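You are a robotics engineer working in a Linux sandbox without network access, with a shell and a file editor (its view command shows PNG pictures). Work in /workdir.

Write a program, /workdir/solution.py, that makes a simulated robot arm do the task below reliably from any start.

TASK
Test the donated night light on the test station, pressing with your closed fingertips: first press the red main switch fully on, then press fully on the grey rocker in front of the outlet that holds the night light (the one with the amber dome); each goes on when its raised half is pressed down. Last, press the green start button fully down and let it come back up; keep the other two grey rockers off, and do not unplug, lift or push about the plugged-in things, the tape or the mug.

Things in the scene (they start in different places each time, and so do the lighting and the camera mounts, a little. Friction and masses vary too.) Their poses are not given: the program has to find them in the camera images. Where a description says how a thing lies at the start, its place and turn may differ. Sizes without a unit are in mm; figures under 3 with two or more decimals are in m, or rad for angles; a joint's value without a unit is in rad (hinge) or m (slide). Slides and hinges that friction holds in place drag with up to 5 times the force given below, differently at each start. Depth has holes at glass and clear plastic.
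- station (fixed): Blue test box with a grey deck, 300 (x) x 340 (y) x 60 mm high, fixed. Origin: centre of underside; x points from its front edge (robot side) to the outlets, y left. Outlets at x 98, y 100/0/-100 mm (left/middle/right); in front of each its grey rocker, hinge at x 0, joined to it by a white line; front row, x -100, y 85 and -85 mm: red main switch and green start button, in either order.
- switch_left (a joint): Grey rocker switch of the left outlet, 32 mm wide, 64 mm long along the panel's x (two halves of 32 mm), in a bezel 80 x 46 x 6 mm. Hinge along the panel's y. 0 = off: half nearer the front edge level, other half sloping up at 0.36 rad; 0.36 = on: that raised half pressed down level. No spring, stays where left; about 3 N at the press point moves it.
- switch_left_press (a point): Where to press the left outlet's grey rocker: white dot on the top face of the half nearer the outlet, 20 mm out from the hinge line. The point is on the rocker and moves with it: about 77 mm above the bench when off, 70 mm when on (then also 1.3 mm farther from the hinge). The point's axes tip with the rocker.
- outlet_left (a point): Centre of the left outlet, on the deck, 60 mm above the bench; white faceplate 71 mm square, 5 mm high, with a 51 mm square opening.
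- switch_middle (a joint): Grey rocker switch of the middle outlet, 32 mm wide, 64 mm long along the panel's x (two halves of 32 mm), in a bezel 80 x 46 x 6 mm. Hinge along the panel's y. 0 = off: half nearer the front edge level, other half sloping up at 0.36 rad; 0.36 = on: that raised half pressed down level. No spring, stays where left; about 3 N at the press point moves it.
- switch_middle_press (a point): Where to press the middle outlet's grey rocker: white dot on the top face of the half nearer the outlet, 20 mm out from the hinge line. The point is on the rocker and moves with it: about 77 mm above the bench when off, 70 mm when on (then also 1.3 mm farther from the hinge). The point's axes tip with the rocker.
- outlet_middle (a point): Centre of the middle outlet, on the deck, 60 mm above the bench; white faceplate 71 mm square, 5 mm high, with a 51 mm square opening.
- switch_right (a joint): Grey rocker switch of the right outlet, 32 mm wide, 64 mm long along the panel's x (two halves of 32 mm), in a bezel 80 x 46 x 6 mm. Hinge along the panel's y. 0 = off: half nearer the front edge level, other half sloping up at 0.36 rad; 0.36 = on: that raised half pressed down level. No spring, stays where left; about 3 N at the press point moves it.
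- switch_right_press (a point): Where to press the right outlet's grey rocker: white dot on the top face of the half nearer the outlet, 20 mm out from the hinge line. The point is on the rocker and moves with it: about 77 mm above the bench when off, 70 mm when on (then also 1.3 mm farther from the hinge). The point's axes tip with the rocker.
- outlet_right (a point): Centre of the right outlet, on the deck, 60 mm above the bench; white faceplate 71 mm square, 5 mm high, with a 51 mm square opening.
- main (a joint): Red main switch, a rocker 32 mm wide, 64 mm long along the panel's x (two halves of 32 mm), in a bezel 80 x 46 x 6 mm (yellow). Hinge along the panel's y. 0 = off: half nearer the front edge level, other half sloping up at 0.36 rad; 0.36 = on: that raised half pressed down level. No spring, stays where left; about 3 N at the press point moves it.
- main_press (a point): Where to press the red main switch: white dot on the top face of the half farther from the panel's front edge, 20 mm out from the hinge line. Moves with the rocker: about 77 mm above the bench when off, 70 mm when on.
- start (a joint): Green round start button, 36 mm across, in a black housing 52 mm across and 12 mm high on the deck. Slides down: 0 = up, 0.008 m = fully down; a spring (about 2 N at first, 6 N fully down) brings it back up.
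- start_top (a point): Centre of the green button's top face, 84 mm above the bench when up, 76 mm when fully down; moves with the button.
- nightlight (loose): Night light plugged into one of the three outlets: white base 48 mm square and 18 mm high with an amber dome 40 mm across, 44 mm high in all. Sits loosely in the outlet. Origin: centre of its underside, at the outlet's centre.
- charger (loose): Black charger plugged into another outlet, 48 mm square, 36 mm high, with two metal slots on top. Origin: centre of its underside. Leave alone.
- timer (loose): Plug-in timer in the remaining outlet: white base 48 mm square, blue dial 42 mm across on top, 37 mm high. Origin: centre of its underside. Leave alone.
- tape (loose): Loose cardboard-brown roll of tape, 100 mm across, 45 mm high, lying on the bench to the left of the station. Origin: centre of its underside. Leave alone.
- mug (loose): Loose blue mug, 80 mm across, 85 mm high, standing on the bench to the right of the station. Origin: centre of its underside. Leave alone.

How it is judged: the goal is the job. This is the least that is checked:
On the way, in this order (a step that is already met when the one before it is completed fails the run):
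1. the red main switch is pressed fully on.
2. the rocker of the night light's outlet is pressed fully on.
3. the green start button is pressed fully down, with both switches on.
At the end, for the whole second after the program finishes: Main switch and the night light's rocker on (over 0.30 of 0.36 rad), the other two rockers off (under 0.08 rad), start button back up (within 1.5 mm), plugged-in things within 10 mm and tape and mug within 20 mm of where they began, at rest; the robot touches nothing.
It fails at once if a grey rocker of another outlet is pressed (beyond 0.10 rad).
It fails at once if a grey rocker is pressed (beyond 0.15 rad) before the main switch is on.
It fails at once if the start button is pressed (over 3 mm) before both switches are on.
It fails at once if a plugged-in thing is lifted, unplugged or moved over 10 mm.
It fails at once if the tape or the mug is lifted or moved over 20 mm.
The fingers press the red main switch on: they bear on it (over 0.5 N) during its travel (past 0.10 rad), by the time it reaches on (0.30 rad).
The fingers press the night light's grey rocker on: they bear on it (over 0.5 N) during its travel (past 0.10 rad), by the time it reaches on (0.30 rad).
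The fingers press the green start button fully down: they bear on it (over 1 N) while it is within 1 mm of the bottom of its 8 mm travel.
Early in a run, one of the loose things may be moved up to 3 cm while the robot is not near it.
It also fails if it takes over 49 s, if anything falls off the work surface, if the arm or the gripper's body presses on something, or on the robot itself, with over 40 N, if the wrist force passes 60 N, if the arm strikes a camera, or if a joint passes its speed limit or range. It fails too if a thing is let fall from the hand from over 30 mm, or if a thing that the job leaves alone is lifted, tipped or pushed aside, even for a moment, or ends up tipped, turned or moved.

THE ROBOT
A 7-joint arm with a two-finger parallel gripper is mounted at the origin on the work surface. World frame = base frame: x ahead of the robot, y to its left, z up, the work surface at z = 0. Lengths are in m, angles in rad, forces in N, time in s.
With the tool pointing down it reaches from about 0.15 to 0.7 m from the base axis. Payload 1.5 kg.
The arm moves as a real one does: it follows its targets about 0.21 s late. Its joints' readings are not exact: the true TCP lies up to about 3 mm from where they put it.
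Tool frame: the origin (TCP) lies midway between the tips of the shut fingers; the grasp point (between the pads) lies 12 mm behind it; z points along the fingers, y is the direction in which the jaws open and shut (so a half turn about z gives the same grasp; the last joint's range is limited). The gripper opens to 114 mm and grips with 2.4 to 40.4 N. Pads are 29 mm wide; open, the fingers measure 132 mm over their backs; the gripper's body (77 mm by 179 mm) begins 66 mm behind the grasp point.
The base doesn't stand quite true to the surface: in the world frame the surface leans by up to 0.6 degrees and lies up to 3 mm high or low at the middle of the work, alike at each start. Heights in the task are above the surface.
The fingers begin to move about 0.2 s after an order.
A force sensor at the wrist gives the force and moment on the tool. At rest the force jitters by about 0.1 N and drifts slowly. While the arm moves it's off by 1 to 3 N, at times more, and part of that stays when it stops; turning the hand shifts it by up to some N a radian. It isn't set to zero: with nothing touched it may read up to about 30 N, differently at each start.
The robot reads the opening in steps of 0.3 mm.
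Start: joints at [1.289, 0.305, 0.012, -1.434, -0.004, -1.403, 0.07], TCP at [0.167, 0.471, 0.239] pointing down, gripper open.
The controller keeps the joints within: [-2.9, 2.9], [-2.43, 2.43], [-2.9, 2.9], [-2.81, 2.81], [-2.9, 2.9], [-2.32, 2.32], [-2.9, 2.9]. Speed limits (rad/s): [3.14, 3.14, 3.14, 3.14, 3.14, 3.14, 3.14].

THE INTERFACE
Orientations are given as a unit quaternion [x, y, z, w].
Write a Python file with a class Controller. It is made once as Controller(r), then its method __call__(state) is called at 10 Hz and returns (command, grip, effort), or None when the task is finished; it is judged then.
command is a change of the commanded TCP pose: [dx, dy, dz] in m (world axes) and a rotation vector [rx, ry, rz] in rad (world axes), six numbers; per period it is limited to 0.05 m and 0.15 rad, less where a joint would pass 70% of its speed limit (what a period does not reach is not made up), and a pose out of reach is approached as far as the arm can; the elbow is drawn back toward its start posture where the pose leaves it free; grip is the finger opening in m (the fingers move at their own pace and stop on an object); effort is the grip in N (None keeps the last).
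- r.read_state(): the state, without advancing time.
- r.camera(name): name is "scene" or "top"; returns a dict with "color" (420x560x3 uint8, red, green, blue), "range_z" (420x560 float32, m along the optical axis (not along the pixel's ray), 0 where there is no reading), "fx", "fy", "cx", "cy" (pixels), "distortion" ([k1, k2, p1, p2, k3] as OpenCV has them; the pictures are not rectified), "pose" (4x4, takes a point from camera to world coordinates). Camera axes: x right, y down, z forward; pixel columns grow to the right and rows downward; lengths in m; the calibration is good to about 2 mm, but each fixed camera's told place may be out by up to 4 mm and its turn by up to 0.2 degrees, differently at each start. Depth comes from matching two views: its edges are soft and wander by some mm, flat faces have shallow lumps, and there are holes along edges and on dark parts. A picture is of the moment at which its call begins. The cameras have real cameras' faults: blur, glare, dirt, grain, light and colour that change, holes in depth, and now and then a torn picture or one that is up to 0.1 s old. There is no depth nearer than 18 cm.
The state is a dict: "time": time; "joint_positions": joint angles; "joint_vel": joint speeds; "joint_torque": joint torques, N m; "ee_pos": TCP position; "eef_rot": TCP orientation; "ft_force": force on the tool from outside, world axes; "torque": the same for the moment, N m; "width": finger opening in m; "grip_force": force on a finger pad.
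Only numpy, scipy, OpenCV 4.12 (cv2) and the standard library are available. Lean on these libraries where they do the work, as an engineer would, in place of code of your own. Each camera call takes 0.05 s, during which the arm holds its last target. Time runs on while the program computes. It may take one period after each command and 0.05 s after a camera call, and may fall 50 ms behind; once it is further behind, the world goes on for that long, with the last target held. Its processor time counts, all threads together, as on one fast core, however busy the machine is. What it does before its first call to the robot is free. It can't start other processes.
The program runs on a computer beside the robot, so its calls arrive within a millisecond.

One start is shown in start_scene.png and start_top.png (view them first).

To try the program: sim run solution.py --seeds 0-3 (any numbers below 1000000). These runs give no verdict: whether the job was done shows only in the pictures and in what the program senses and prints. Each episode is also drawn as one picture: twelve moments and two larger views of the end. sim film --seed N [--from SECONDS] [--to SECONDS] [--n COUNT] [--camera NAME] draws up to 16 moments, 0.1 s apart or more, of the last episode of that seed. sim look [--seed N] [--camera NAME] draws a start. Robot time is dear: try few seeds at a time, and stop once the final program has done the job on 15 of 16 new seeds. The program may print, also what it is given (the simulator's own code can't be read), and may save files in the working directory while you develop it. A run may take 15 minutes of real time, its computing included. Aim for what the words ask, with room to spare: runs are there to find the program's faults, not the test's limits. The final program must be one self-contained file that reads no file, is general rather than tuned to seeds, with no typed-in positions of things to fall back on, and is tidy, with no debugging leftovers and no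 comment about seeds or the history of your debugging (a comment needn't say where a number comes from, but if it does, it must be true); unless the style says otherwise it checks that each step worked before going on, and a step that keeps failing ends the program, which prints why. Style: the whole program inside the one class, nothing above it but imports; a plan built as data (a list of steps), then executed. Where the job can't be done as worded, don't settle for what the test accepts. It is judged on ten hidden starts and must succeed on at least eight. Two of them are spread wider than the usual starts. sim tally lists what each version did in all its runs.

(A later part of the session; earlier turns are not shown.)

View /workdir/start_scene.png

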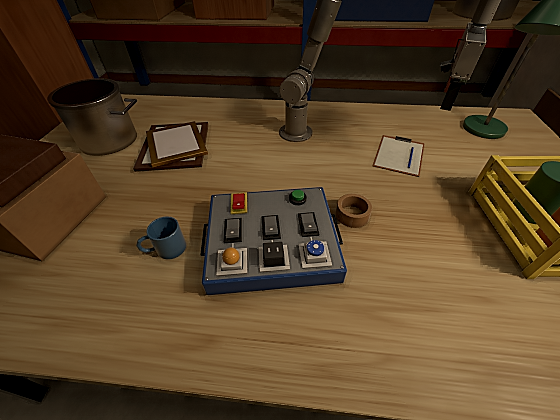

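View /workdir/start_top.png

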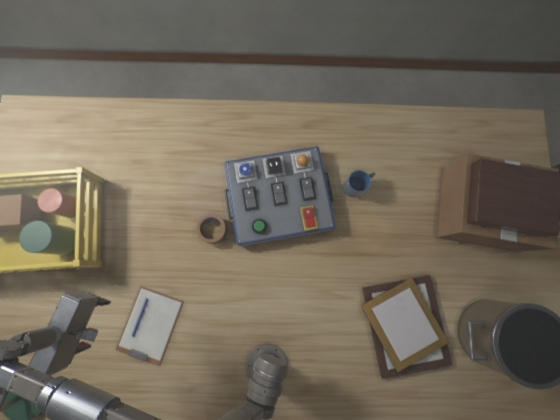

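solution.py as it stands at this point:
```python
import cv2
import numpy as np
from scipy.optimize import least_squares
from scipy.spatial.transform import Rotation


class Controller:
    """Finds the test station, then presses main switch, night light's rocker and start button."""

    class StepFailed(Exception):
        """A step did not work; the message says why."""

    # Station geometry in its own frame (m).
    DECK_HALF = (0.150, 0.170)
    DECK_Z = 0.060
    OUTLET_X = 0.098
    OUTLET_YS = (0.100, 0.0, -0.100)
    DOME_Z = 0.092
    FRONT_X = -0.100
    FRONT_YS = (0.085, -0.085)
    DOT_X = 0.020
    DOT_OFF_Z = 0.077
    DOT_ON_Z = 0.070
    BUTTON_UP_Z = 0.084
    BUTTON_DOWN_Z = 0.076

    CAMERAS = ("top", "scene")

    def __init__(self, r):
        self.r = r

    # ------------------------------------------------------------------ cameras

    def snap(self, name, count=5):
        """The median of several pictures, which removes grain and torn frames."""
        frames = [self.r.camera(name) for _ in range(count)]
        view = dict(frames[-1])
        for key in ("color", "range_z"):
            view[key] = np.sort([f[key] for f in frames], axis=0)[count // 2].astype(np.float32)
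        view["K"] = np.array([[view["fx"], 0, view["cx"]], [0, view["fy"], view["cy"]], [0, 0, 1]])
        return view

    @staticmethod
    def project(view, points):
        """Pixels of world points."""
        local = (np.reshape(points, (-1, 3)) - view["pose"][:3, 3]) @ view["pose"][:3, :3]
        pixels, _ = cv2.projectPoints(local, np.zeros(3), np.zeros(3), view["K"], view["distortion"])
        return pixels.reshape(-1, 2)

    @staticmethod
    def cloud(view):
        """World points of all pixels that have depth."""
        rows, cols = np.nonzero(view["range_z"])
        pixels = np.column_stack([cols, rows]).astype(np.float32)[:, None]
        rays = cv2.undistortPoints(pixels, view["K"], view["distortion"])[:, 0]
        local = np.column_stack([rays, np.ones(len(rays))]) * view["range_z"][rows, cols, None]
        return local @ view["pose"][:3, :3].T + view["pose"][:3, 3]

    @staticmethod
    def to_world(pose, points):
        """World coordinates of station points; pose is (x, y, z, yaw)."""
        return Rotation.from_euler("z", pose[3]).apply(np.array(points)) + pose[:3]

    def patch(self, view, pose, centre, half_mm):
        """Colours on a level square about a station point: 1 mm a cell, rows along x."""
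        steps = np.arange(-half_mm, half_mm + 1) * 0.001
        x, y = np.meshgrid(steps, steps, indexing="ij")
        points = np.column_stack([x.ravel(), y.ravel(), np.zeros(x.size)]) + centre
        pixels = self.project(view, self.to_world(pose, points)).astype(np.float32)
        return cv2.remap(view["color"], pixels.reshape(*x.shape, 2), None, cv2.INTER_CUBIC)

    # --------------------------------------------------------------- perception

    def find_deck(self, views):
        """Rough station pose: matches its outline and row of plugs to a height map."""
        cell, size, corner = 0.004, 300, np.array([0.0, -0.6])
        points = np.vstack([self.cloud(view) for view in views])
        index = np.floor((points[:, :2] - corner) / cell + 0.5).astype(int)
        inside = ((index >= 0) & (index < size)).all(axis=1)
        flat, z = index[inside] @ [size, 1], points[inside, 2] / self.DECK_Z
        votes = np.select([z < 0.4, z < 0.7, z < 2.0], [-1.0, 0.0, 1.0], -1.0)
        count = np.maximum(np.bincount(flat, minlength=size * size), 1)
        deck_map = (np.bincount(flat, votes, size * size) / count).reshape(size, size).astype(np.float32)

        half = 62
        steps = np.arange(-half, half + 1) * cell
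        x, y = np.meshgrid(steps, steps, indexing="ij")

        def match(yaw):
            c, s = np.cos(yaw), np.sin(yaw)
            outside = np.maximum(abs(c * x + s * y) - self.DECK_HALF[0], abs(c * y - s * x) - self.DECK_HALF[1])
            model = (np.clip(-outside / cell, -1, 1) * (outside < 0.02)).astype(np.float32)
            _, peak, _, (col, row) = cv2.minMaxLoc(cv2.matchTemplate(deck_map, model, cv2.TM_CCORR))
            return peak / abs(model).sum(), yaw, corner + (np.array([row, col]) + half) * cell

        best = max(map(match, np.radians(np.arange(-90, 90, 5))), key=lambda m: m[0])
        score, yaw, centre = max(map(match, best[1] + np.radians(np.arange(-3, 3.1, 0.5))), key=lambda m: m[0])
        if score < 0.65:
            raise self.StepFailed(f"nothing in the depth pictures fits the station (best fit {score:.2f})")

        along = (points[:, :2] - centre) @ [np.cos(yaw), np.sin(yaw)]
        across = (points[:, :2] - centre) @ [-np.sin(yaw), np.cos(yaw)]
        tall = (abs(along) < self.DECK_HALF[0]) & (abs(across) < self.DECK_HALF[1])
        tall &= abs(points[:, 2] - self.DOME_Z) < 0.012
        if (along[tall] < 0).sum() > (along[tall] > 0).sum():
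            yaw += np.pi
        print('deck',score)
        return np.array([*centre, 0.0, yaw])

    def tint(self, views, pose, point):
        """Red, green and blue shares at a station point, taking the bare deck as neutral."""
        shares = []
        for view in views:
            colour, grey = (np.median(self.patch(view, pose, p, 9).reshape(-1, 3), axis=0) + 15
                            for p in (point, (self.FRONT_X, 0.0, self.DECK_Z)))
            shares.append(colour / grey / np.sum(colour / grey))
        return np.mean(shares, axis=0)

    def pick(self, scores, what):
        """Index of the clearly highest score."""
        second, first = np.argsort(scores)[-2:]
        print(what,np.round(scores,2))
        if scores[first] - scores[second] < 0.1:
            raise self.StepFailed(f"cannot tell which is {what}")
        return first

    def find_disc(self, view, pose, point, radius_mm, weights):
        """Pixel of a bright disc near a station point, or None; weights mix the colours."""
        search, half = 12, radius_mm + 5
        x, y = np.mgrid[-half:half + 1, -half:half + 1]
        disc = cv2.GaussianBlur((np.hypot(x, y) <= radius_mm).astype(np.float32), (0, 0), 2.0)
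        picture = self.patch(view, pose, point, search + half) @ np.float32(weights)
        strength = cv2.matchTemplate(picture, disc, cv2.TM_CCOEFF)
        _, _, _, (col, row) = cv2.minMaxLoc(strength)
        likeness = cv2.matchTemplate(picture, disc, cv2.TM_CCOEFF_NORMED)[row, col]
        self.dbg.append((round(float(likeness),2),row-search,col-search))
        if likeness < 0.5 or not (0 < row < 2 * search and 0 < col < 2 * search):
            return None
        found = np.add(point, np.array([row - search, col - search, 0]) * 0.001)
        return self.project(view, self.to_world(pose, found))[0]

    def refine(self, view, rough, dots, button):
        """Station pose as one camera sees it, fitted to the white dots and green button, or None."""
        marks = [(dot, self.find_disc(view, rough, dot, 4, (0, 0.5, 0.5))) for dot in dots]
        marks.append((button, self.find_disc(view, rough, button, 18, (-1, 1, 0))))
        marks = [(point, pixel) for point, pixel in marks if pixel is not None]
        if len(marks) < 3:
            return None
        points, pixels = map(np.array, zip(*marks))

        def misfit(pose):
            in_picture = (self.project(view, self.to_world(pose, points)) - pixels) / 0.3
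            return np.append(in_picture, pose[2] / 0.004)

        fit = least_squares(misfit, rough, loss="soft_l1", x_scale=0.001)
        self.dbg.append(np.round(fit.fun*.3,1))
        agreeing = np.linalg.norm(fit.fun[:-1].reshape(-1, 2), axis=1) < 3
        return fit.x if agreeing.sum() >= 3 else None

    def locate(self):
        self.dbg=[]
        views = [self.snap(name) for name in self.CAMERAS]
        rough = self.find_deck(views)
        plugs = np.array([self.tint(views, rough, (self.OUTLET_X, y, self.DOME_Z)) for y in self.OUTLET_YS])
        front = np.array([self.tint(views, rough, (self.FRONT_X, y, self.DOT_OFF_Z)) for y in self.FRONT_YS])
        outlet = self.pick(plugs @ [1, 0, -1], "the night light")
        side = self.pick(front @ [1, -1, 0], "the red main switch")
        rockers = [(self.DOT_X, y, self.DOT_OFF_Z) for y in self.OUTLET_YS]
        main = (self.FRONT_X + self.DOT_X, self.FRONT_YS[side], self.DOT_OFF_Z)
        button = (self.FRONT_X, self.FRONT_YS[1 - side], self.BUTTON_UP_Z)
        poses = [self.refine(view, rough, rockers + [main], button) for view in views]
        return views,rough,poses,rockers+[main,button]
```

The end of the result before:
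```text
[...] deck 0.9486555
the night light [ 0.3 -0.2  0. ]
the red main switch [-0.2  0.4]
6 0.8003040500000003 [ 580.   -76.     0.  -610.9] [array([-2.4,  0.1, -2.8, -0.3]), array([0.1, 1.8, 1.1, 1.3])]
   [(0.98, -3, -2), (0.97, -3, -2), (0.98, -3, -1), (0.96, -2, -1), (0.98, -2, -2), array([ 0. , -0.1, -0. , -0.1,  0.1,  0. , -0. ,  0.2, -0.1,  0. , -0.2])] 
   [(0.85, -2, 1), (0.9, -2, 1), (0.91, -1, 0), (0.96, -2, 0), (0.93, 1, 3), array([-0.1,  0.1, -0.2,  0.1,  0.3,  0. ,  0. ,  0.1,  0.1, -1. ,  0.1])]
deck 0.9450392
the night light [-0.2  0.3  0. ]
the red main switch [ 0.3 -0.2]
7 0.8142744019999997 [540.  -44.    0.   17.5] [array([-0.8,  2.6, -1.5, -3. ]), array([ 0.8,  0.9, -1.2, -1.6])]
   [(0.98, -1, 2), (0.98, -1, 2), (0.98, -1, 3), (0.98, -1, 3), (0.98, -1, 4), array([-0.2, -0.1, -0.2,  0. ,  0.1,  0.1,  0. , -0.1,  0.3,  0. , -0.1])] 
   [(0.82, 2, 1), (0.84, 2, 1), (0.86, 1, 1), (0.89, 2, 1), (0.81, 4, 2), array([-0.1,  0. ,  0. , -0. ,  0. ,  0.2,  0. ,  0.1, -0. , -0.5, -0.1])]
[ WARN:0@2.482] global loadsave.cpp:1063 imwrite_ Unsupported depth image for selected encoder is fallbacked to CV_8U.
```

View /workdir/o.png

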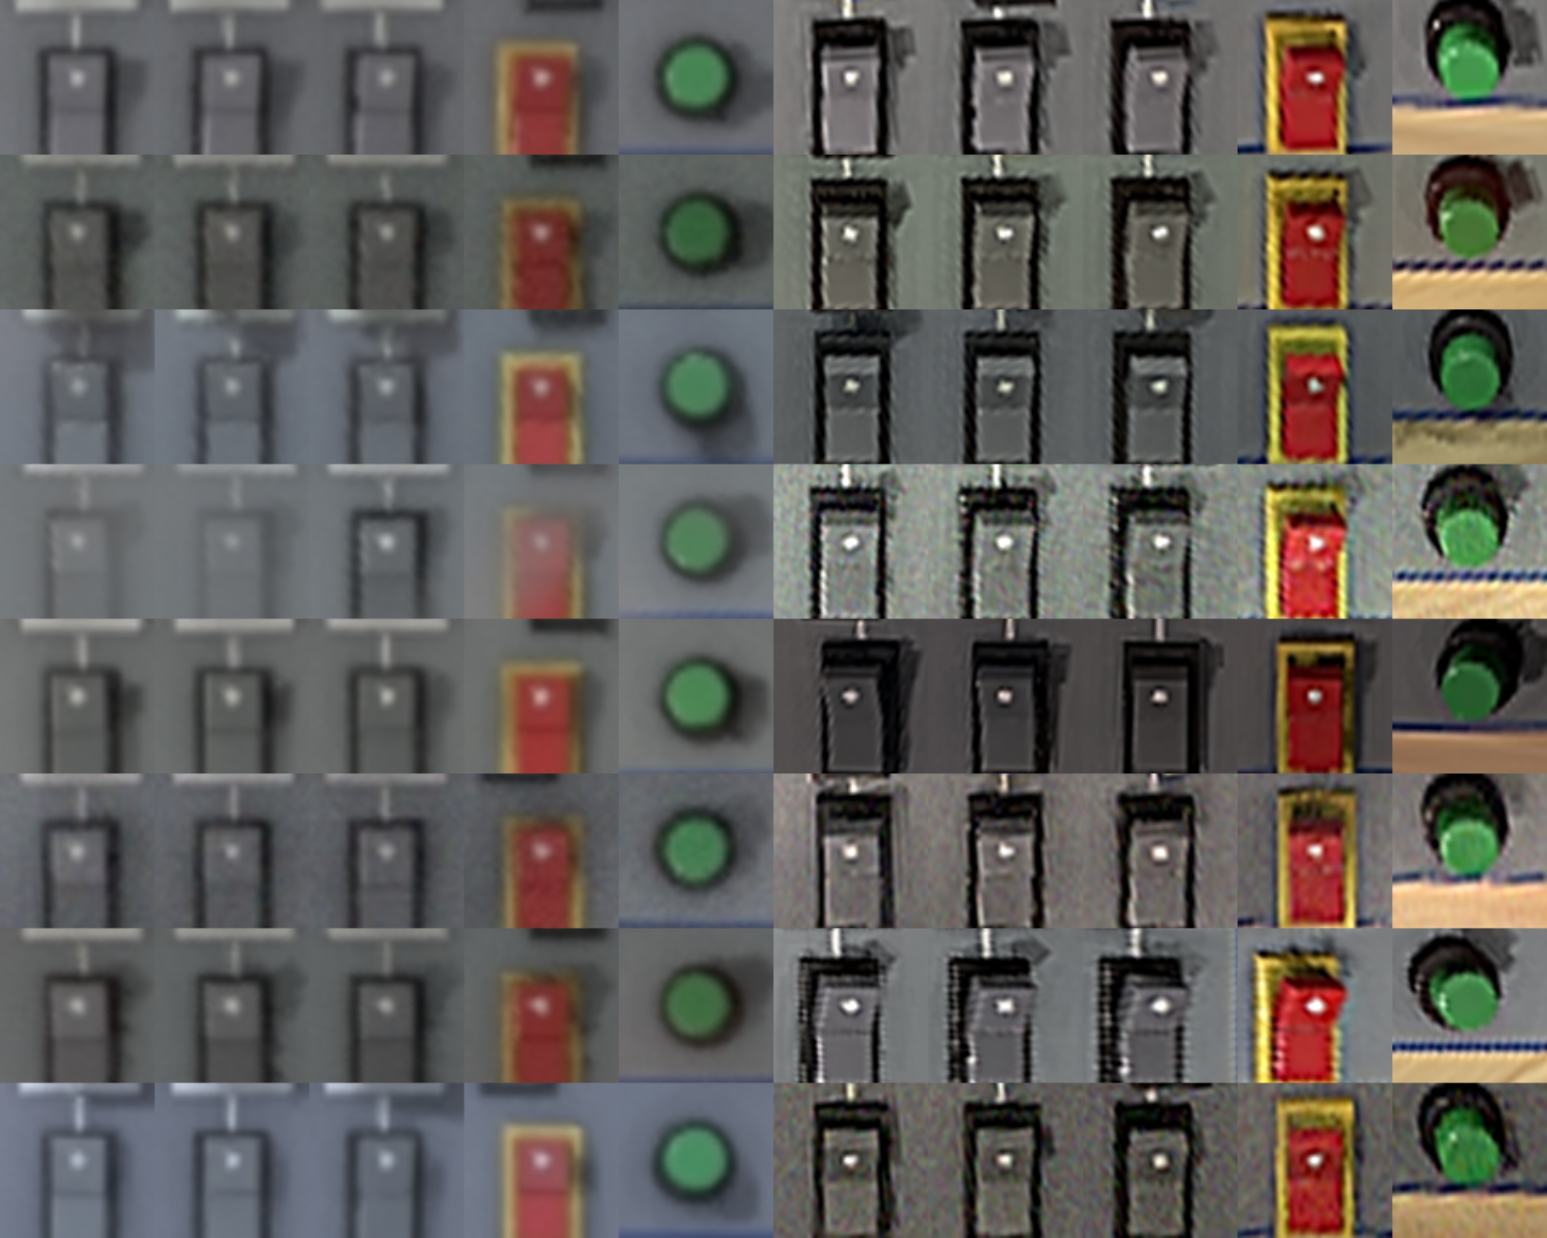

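```bash
cd /workdir; cp solution.py perc.py; cat > probe.py <<'E'
import numpy as np,pickle
from scipy.spatial.transform import Rotation
E
sed -n '/^import cv2/,$p' perc.py | sed 's/^class Controller:/class Base:/' >> probe.py; cat >> probe.py <<'E'

class Controller(Base):
    def __init__(s,r):
        s.r=r;s.g=s.run();s.log=[]
    def __call__(s,st):
        s.st=st
        c=next(s.g,None)
        return None if c is None else (c,0.0,20.0)
    def move(s,p,R,T):
        for k in range(3):
            d=np.r_[p-s.st['ee_pos'],(R*Rotation.from_quat(s.st['eef_rot']).inv()).as_rotvec()]
            print('err',s.st['time'],np.round(d*1000,1),np.round(s.st['joint_positions'],2))
            if k==2:break
            n=int(T*10) if k==0 else 2
            for w in np.diff((1-np.cos(np.linspace(0,np.pi,n+1)))/2): yield d*w
            for _ in range(5): yield np.zeros(6)
    def run(s):
        views,rough,poses,pts=s.locate()
        pose=np.mean(poses,0);print(pose)
        R=Rotation.from_euler('z',pose[3]+np.pi/2)*Rotation.from_euler('x',np.pi)
        p=s.to_world(pose,pts[3])
        yield np.zeros(6)
        yield from s.move(p+[0,0,.12],R,3)
        pics=[]
        for rep in range(2):
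            yield from s.move(p+[0,0,.018],R,1.2)
            f0=s.st['ft_force'];z=s.st['ee_pos'][2]
            pics.append([s.snap(n,3) for n in s.CAMERAS])
            for k in range(60):
                f=s.st['ft_force']-f0
                print(f"{s.st['time']:.2f} {z*1000:.1f}",np.round((s.st['ee_pos']-[*p[:2],0])*1000,1),np.round(f,1),s.st['width'])
                if f[2]>18:break
                z-=.0008
                yield np.array([0,0,-.0008,0,0,0])
            for k in range(6):
                yield np.zeros(6)
                print(f"{s.st['time']:.2f} {z*1000:.1f}",np.round((s.st['ee_pos']-[*p[:2],0])*1000,1),np.round(s.st['ft_force']-f0,1))
            yield from s.move(p+[0,0,.09],R,1)
            pics.append([s.snap(n,3) for n in s.CAMERAS])
        pickle.dump((views,pics,poses,pts),open('probe.pkl','wb'))
E
sim run probe.py --seeds 0
```

```text
seed 0: ran (25.76 s, 0.16 s of it while the program computed)
  peaks (forces smoothed over 0.04 s; joint_speed as a share of its limit): {'wrist_N': 24.15, 'joint_speed': 0.25}
  printed:
    deck 0.9364981
    the night light [ 0.25 -0.2   0.02]
    the red main switch [-0.17  0.27]
    [ 5.68975869e-01  4.02447630e-02 -3.79870802e-04 -3.52557196e-01]
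    err 0.7583 [ 300.5 -484.3  -41.7   -1.1   -3.9  -16.5] [ 1.29  0.3   0.01 -1.43 -0.   -1.4   0.07]
    err 4.2583 [-2.9  0.6  0.5  1.4  2.4  2.3] [ 0.25  0.3  -0.26 -1.58  0.08 -1.27 -1.24]
    err 4.9583 [ 0.1  0.4 -0.8 -0.3  1.8  1.3] [ 0.21  0.28 -0.21 -1.59  0.06 -1.27 -1.23]
    err 4.9583 [ 1.000e-01  4.000e-01 -1.028e+02 -3.000e-01  1.800e+00  1.300e+00] [ 0.21  0.28 -0.21 -1.59  0.06 -1.27 -1.23]
    err 6.6583 [ 0.2 -0.1  0.1 -0.2 -0.4 -0.2] [ 0.14  0.37 -0.13 -1.77  0.05 -1.01 -1.22]
    err 7.3583 [ 0.2  0.1  0.8  0.4 -1.6  0.2] [ 0.13  0.37 -0.11 -1.77  0.04 -1.   -1.21]
    7.36 93.8 [-0.2 -0.1 93.8] [0. 0. 0.] 0.000329
    7.76 93.0 [ 0.  -0.1 94.6] [ 0.   0.2 -0.1] 0.000329
    7.86 92.2 [-0.  -0.1 94.4] [0.  0.1 0.1] 0.000329
    7.96 91.4 [ 0.  -0.1 94. ] [-0.1  0.1 -0. ] 0.000329
    8.06 90.6 [ 0.1 -0.1 93.5] [ 0.1  0.2 -0.1] 0.000329
    8.16 89.8 [ 0.1 -0.1 93.1] [-0.1  0.1  0. ] 0.000329
    8.26 89.0 [ 0.2 -0.  92.6] [ 0.1 -0.   0.1] 0.000329
    8.36 88.2 [ 0.3 -0.  92.1] [-0.2 -0.3  0.1] 0.000329
    8.46 87.4 [ 0.4 -0.1 91.5] [-0.2  0.1  0.2] 0.000329
    8.56 86.6 [ 0.3 -0.  90.3] [-0.   0.   0.1] 0.000329
    8.66 85.8 [ 0.1 -0.  89. ] [-0.1 -0.3 -0.3] 0.000329
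    8.76 85.0 [ 0.1 -0.1 87.9] [0.3 0.2 0.1] 0.000329
    8.86 84.2 [ 0.  -0.1 86.9] [-0.2  0.1 -0.3] 0.000329
    8.96 83.4 [-0.  -0.1 86. ] [-0.1 -0.2  0.1] 0.000329
    9.06 82.6 [-0.  -0.1 85.1] [-0.4 -0.1  0.1] 0.000329
    9.16 81.8 [-0.  -0.1 84.3] [-0.   0.1  0.1] 0.000329
    9.26 81.0 [-0.  -0.1 83.5] [-0.2 -0.   0.2] 0.000329
    9.36 80.2 [-0.  -0.1 82.7] [-0.   0.2  0.1] 0.000329
    9.46 79.4 [-0.  -0.1 81.9] [-0.1 -0.   0.1] 0.000329
    9.56 78.6 [-0.  -0.1 81.1] [0.1 0.1 0. ] 0.000329
    9.66 77.8 [-0.  -0.1 80.3] [ 0.  -0.3  0.1] 0.000329
    9.76 77.0 [-0.  -0.1 79.5] [-0.  -0.1  0.1] 0.000329
    9.86 76.2 [-0.  -0.1 78.7] [-0.3 -0.   0. ] 0.000329
    9.96 75.4 [-0.  -0.1 77.9] [-0.2 -0.   1.3] 0.000329
    10.06 74.6 [-0.  -0.1 77.8] [-0.1  0.4  3.8] 0.000329
    10.16 73.8 [ 0.1 -0.2 77.4] [-0.3  0.4  4.3] 0.000329
    10.26 73.0 [ 0.4 -0.3 76.3] [-0.5  0.1  4.3] 0.000329
    10.36 72.2 [ 0.7 -0.4 75.2] [-0.2 -0.3  4.4] 0.000329
    10.46 71.4 [ 0.9 -0.4 74.2] [ 0.1 -0.2  4.2] 0.000329
    10.56 70.6 [ 1.1 -0.5 73.4] [ 0.5 -0.3  4.4] 0.000329
    10.66 69.8 [ 1.2 -0.5 72.7] [ 1.3 -0.8  4.5] 0.000329
    10.76 69.0 [ 1.3 -0.6 71.9] [ 1.3 -0.8  4.6] 0.000329
    10.86 68.2 [ 1.3 -0.6 71.1] [ 1.8 -0.7  4.5] 0.000329
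    10.96 67.4 [ 1.4 -0.6 70.3] [ 2.6 -0.5  4.2] 0.000329
    11.06 66.6 [ 1.4 -0.7 69.6] [ 3.1 -0.5  4.3] 0.000329
    11.16 65.8 [ 1.4 -0.7 68.8] [ 3.  -0.2  6.2] 0.000329
    11.26 65.0 [ 1.4 -0.7 68.8] [ 2.2 -0.2  9.3] 0.000329
    11.36 64.2 [ 1.4 -0.7 68.8] [ 1.3  0.2 12.3] 0.000329
    11.46 63.4 [ 1.4 -0.7 68.7] [ 0.7  0.3 15.2] 0.000329
    11.56 62.6 [ 1.5 -0.7 68.7] [-0.2  0.2 18.1] 0.000329
    11.66 62.6 [ 1.4 -0.7 68.7] [-0.1  0.2 20.1]
    11.76 62.6 [ 1.4 -0.7 68.6] [-0.1  0.3 20.8]
    11.86 62.6 [ 1.4 -0.7 68.6] [-0.1  0.4 21.4]
    11.96 62.6 [ 1.4 -0.7 68.6] [-0.   0.3 21.5]
    12.06 62.6 [ 1.4 -0.7 68.6] [ 0.   0.4 21.7]
    12.16 62.6 [ 1.4 -0.7 68.6] [-0.1  0.4 21.8]
    err 12.1583 [-1.4  0.7 98.   3.4  3.3  0.1] [ 0.09  0.39 -0.05 -1.81  0.02 -0.93 -1.19]
    err 13.6583 [ 1.7 -0.4  5.7 -3.6 -4.1  1.6] [ 0.08  0.28 -0.04 -1.68  0.02 -1.18 -1.19]
    err 14.3583 [-0.2 -0.4 -0.4  0.2  0.8 -1.9] [ 0.08  0.28 -0.04 -1.67  0.01 -1.19 -1.18]
    err 14.3583 [ -0.2  -0.4 -72.4   0.2   0.8  -1.9] [ 0.08  0.28 -0.04 -1.67  0.01 -1.19 -1.18]
    err 16.3583 [-0.1  0.1 -0.3  0.1  0.4  0.4] [ 0.08  0.36 -0.04 -1.78  0.02 -1.   -1.19]
    err 17.0583 [ 0.1  0.1  0.2  0.1 -0.2  0.4] [ 0.08  0.36 -0.04 -1.78  0.02 -1.   -1.19]
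    17.06 94.5 [-0.1 -0.1 94.5] [0. 0. 0.] 0.000329
    17.46 93.7 [-0.1 -0.1 94.5] [-0.  -0.  -0.1] 0.000329
    17.56 92.9 [ 0.1 -0.2 94.2] [-0.2  0.  -0.4] 0.000329
    17.66 92.1 [ 0.  -0.3 93.6] [-0.2  0.1 -0.2] 0.000329
    17.76 91.3 [-0.1 -0.3 92.8] [-0.2 -0.  -0.1] 0.000329
    17.86 90.5 [-0.1 -0.3 92.1] [ 0.   0.2 -0.2] 0.000329
    17.96 89.7 [-0.1 -0.4 91.3] [-0.1  0.1  0. ] 0.000329
    18.06 88.9 [-0.1 -0.4 90.5] [ 0.  -0.1 -0.1] 0.000329
    18.16 88.1 [-0.1 -0.3 89.7] [-0.  -0.2 -0.1] 0.000329
    18.26 87.3 [-0.1 -0.3 88.9] [-0.1 -0.2 -0.1] 0.000329
    18.36 86.5 [-0.1 -0.3 88.1] [ 0.  -0.2  0.2] 0.000329
    18.46 85.7 [-0.1 -0.3 87.3] [-0.1 -0.2 -0. ] 0.000329
    18.56 84.9 [-0.1 -0.2 86.5] [-0.3 -0.1  0.3] 0.000329
    18.66 84.1 [-0.1 -0.1 85.7] [ 0.1 -0.1 -0.3] 0.000329
    18.76 83.3 [-0.1 -0.  84.9] [-0.1 -0.1  0. ] 0.000329
    18.86 82.5 [-0.1 -0.  84.1] [ 0.   0.2 -0.1] 0.000329
    18.96 81.7 [-0.1 -0.  83.3] [ 0.1 -0.1 -0. ] 0.000329
    19.06 80.9 [-0.1 -0.  82.5] [-0.1 -0.3  0. ] 0.000329
    19.16 80.1 [-0.1 -0.  81.7] [-0.2 -0.2  0. ] 0.000329
    19.26 79.3 [-0.1 -0.  80.9] [-0.2 -0.  -0.1] 0.000329
    19.36 78.5 [-0.1 -0.  80.1] [-0.3 -0.3 -0.5] 0.000329
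    19.46 77.7 [-0.1 -0.  79.3] [-0.2 -0.  -0.1] 0.000329
    19.56 76.9 [-0.1  0.  78.5] [ 0.2 -0.2  0. ] 0.000329
    19.66 76.1 [-0.1  0.  77.7] [-0.1  0.2  0. ] 0.000329
    19.76 75.3 [-0.1  0.  76.9] [-0.1 -0.1 -0.1] 0.000329
    19.86 74.5 [-0.1  0.  76.1] [-0.1 -0.2 -0.1] 0.000329
    19.96 73.7 [-0.1  0.  75.3] [-0.  -0.1  0.2] 0.000329
    20.06 72.9 [-0.1  0.  74.5] [ 0.1 -0.1 -0.2] 0.000329
    20.16 72.1 [-0.1  0.  73.7] [ 0.1 -0.2 -0. ] 0.000329
    20.26 71.3 [-0.1  0.  72.9] [ 0.1 -0.1  0. ] 0.000329
    20.36 70.5 [-0.1  0.  72.1] [-0.2 -0.1 -0.1] 0.000329
    20.46 69.7 [-0.1  0.1 71.3] [-0.  -0.1 -0.1] 0.000329
    20.56 68.9 [-0.1  0.1 70.5] [ 0.1 -0.1 -0.1] 0.000329
    20.66 68.1 [-0.1  0.1 69.7] [ 0.1 -0.2 -0.3] 0.000329
    20.76 67.3 [-0.1  0.1 68.9] [-0.1  0.1  2.1] 0.000329
    20.86 66.5 [-0.1  0.1 68.9] [-0.1  0.1  4.2] 0.000329
    20.96 65.7 [-0.1  0.1 68.8] [-0.7  0.2  7.3] 0.000329
    21.06 64.9 [-0.1  0.1 68.8] [-1.6  0.1 10.6] 0.000329
    21.16 64.1 [-0.1  0.1 68.7] [-2.5  0.2 13.5] 0.000329
    21.26 63.3 [-0.1  0.1 68.7] [-3.2  0.2 16.6] 0.000329
    21.36 62.5 [-0.1  0.1 68.7] [-4.1  0.4 19.6] 0.000329
    21.46 62.5 [-0.1  0.1 68.6] [-4.9  0.6 22. ]
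    21.56 62.5 [-0.1  0.1 68.6] [-5.1  0.7 23. ]
    21.66 62.5 [-0.1  0.1 68.6] [-5.3  0.7 23.3]
    21.76 62.5 [-0.   0.1 68.6] [-5.4  0.7 23.4]
    21.86 62.5 [-0.1  0.1 68.6] [-5.4  0.6 23.4]
    21.96 62.5 [-0.1  0.1 68.6] [-5.3  0.8 23.4]
    err 21.9583 [ 0.1 -0.1 98.   2.6  0.  -1.4] [ 0.08  0.39 -0.04 -1.82  0.02 -0.94 -1.19]
    err 23.4583 [ 0.2  0.5  6.6 -2.8 -0.8  2.3] [ 0.07  0.28 -0.04 -1.68  0.01 -1.17 -1.18]
    err 24.1583 [-0.1 -0.2 -0.3  0.1  0.4 -0.3] [ 0.07  0.28 -0.03 -1.67  0.01 -1.19 -1.18]
seed 0 drawn, picture: /workdir/pics/film_9_0.png
1 run
```

View /workdir/pics/film_9_0.png

```bash
cd /workdir; cat > v2.py <<'E'
import pickle,numpy as np,cv2
from perc import Controller
c=Controller(None);c.dbg=[]
views,pics,poses,pts=pickle.load(open('probe.pkl','rb'))
T=[]
for v in [views[1]]+[p[1] for p in pics[:2]]:
    u,w=c.project(v,c.to_world(poses[1],pts[3]))[0].astype(int)
    T.append(cv2.resize(v['color'][max(w-110,0):w+40,u-60:u+60,::-1].astype(np.uint8),(600,750),interpolation=cv2.INTER_CUBIC))
    print([c.find_disc(v,poses[1],p,4,(0,.5,.5)) for p in pts[:4]],c.dbg[-4:])
cv2.imwrite('o.png',np.hstack(T))
E
python3 v2.py
```

View /workdir/o.png

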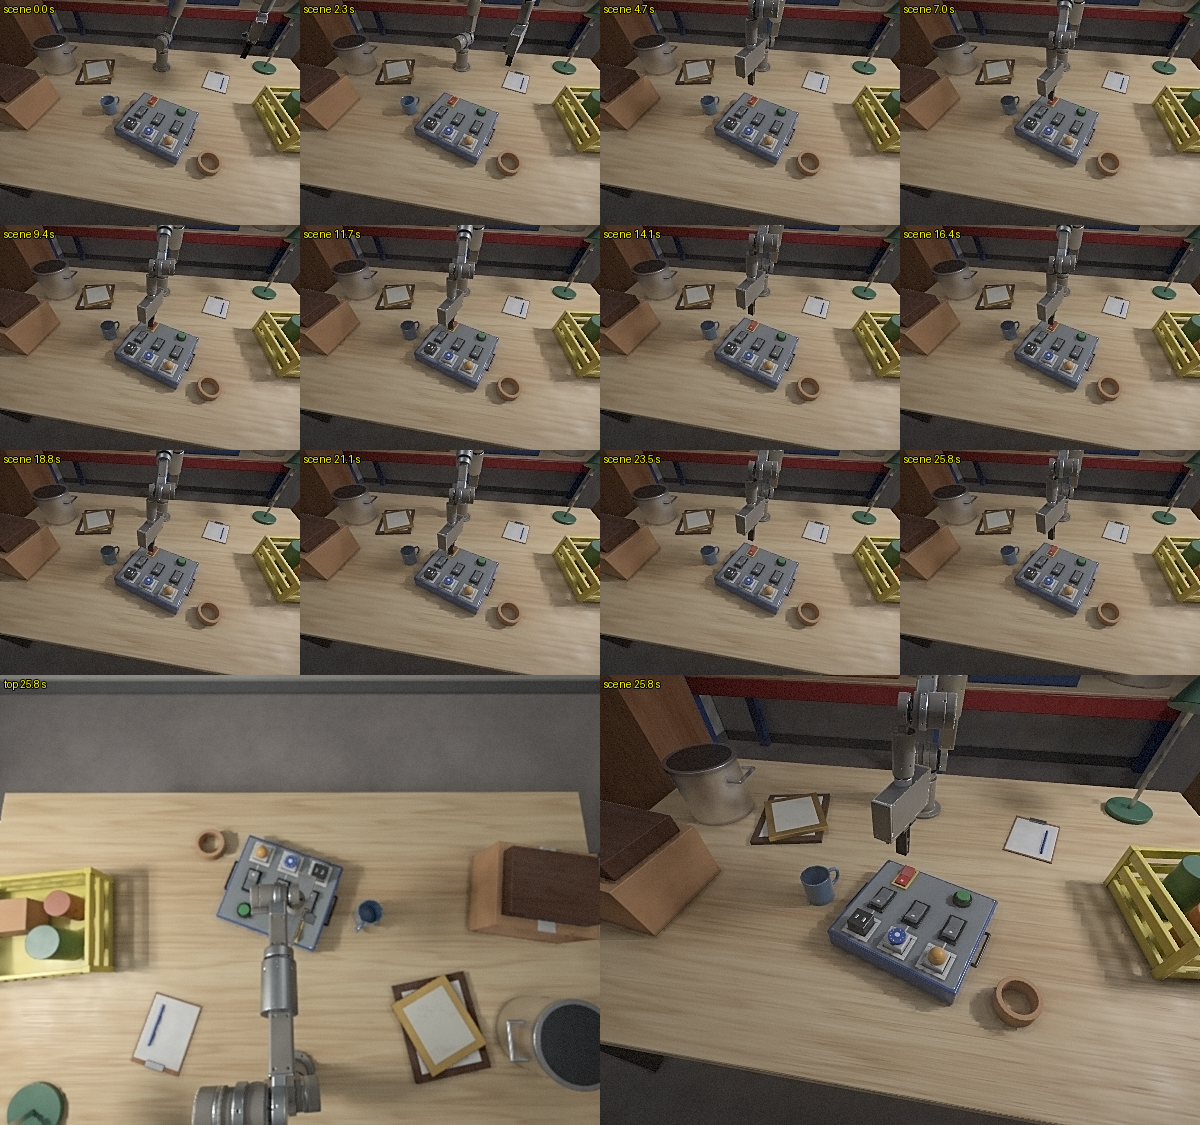

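```text
[array([327.20008449, 239.3807845 ]), array([291.98931011, 224.56845493]), array([259.09336512, 210.39690686]), array([281.6824101 , 189.33876894])] [(0.82, -1, 0), (0.89, 0, 1), (0.87, 0, 0), (0.92, -1, 0)]
[array([327.20008449, 239.3807845 ]), array([291.98931011, 224.56845493]), array([259.09336512, 210.39690686]), array([281.38135677, 189.22069345])] [(0.82, -1, 0), (0.86, 0, 1), (0.86, 0, 0), (0.93, -1, -1)]
[array([327.04495753, 239.6675657 ]), array([292.16469638, 224.30499034]), array([259.09336512, 210.39690686]), array([281.43120363, 191.19374306])] [(0.8, 0, 0), (0.86, -1, 1), (0.85, 0, 0), (0.96, 6, 3)]
```

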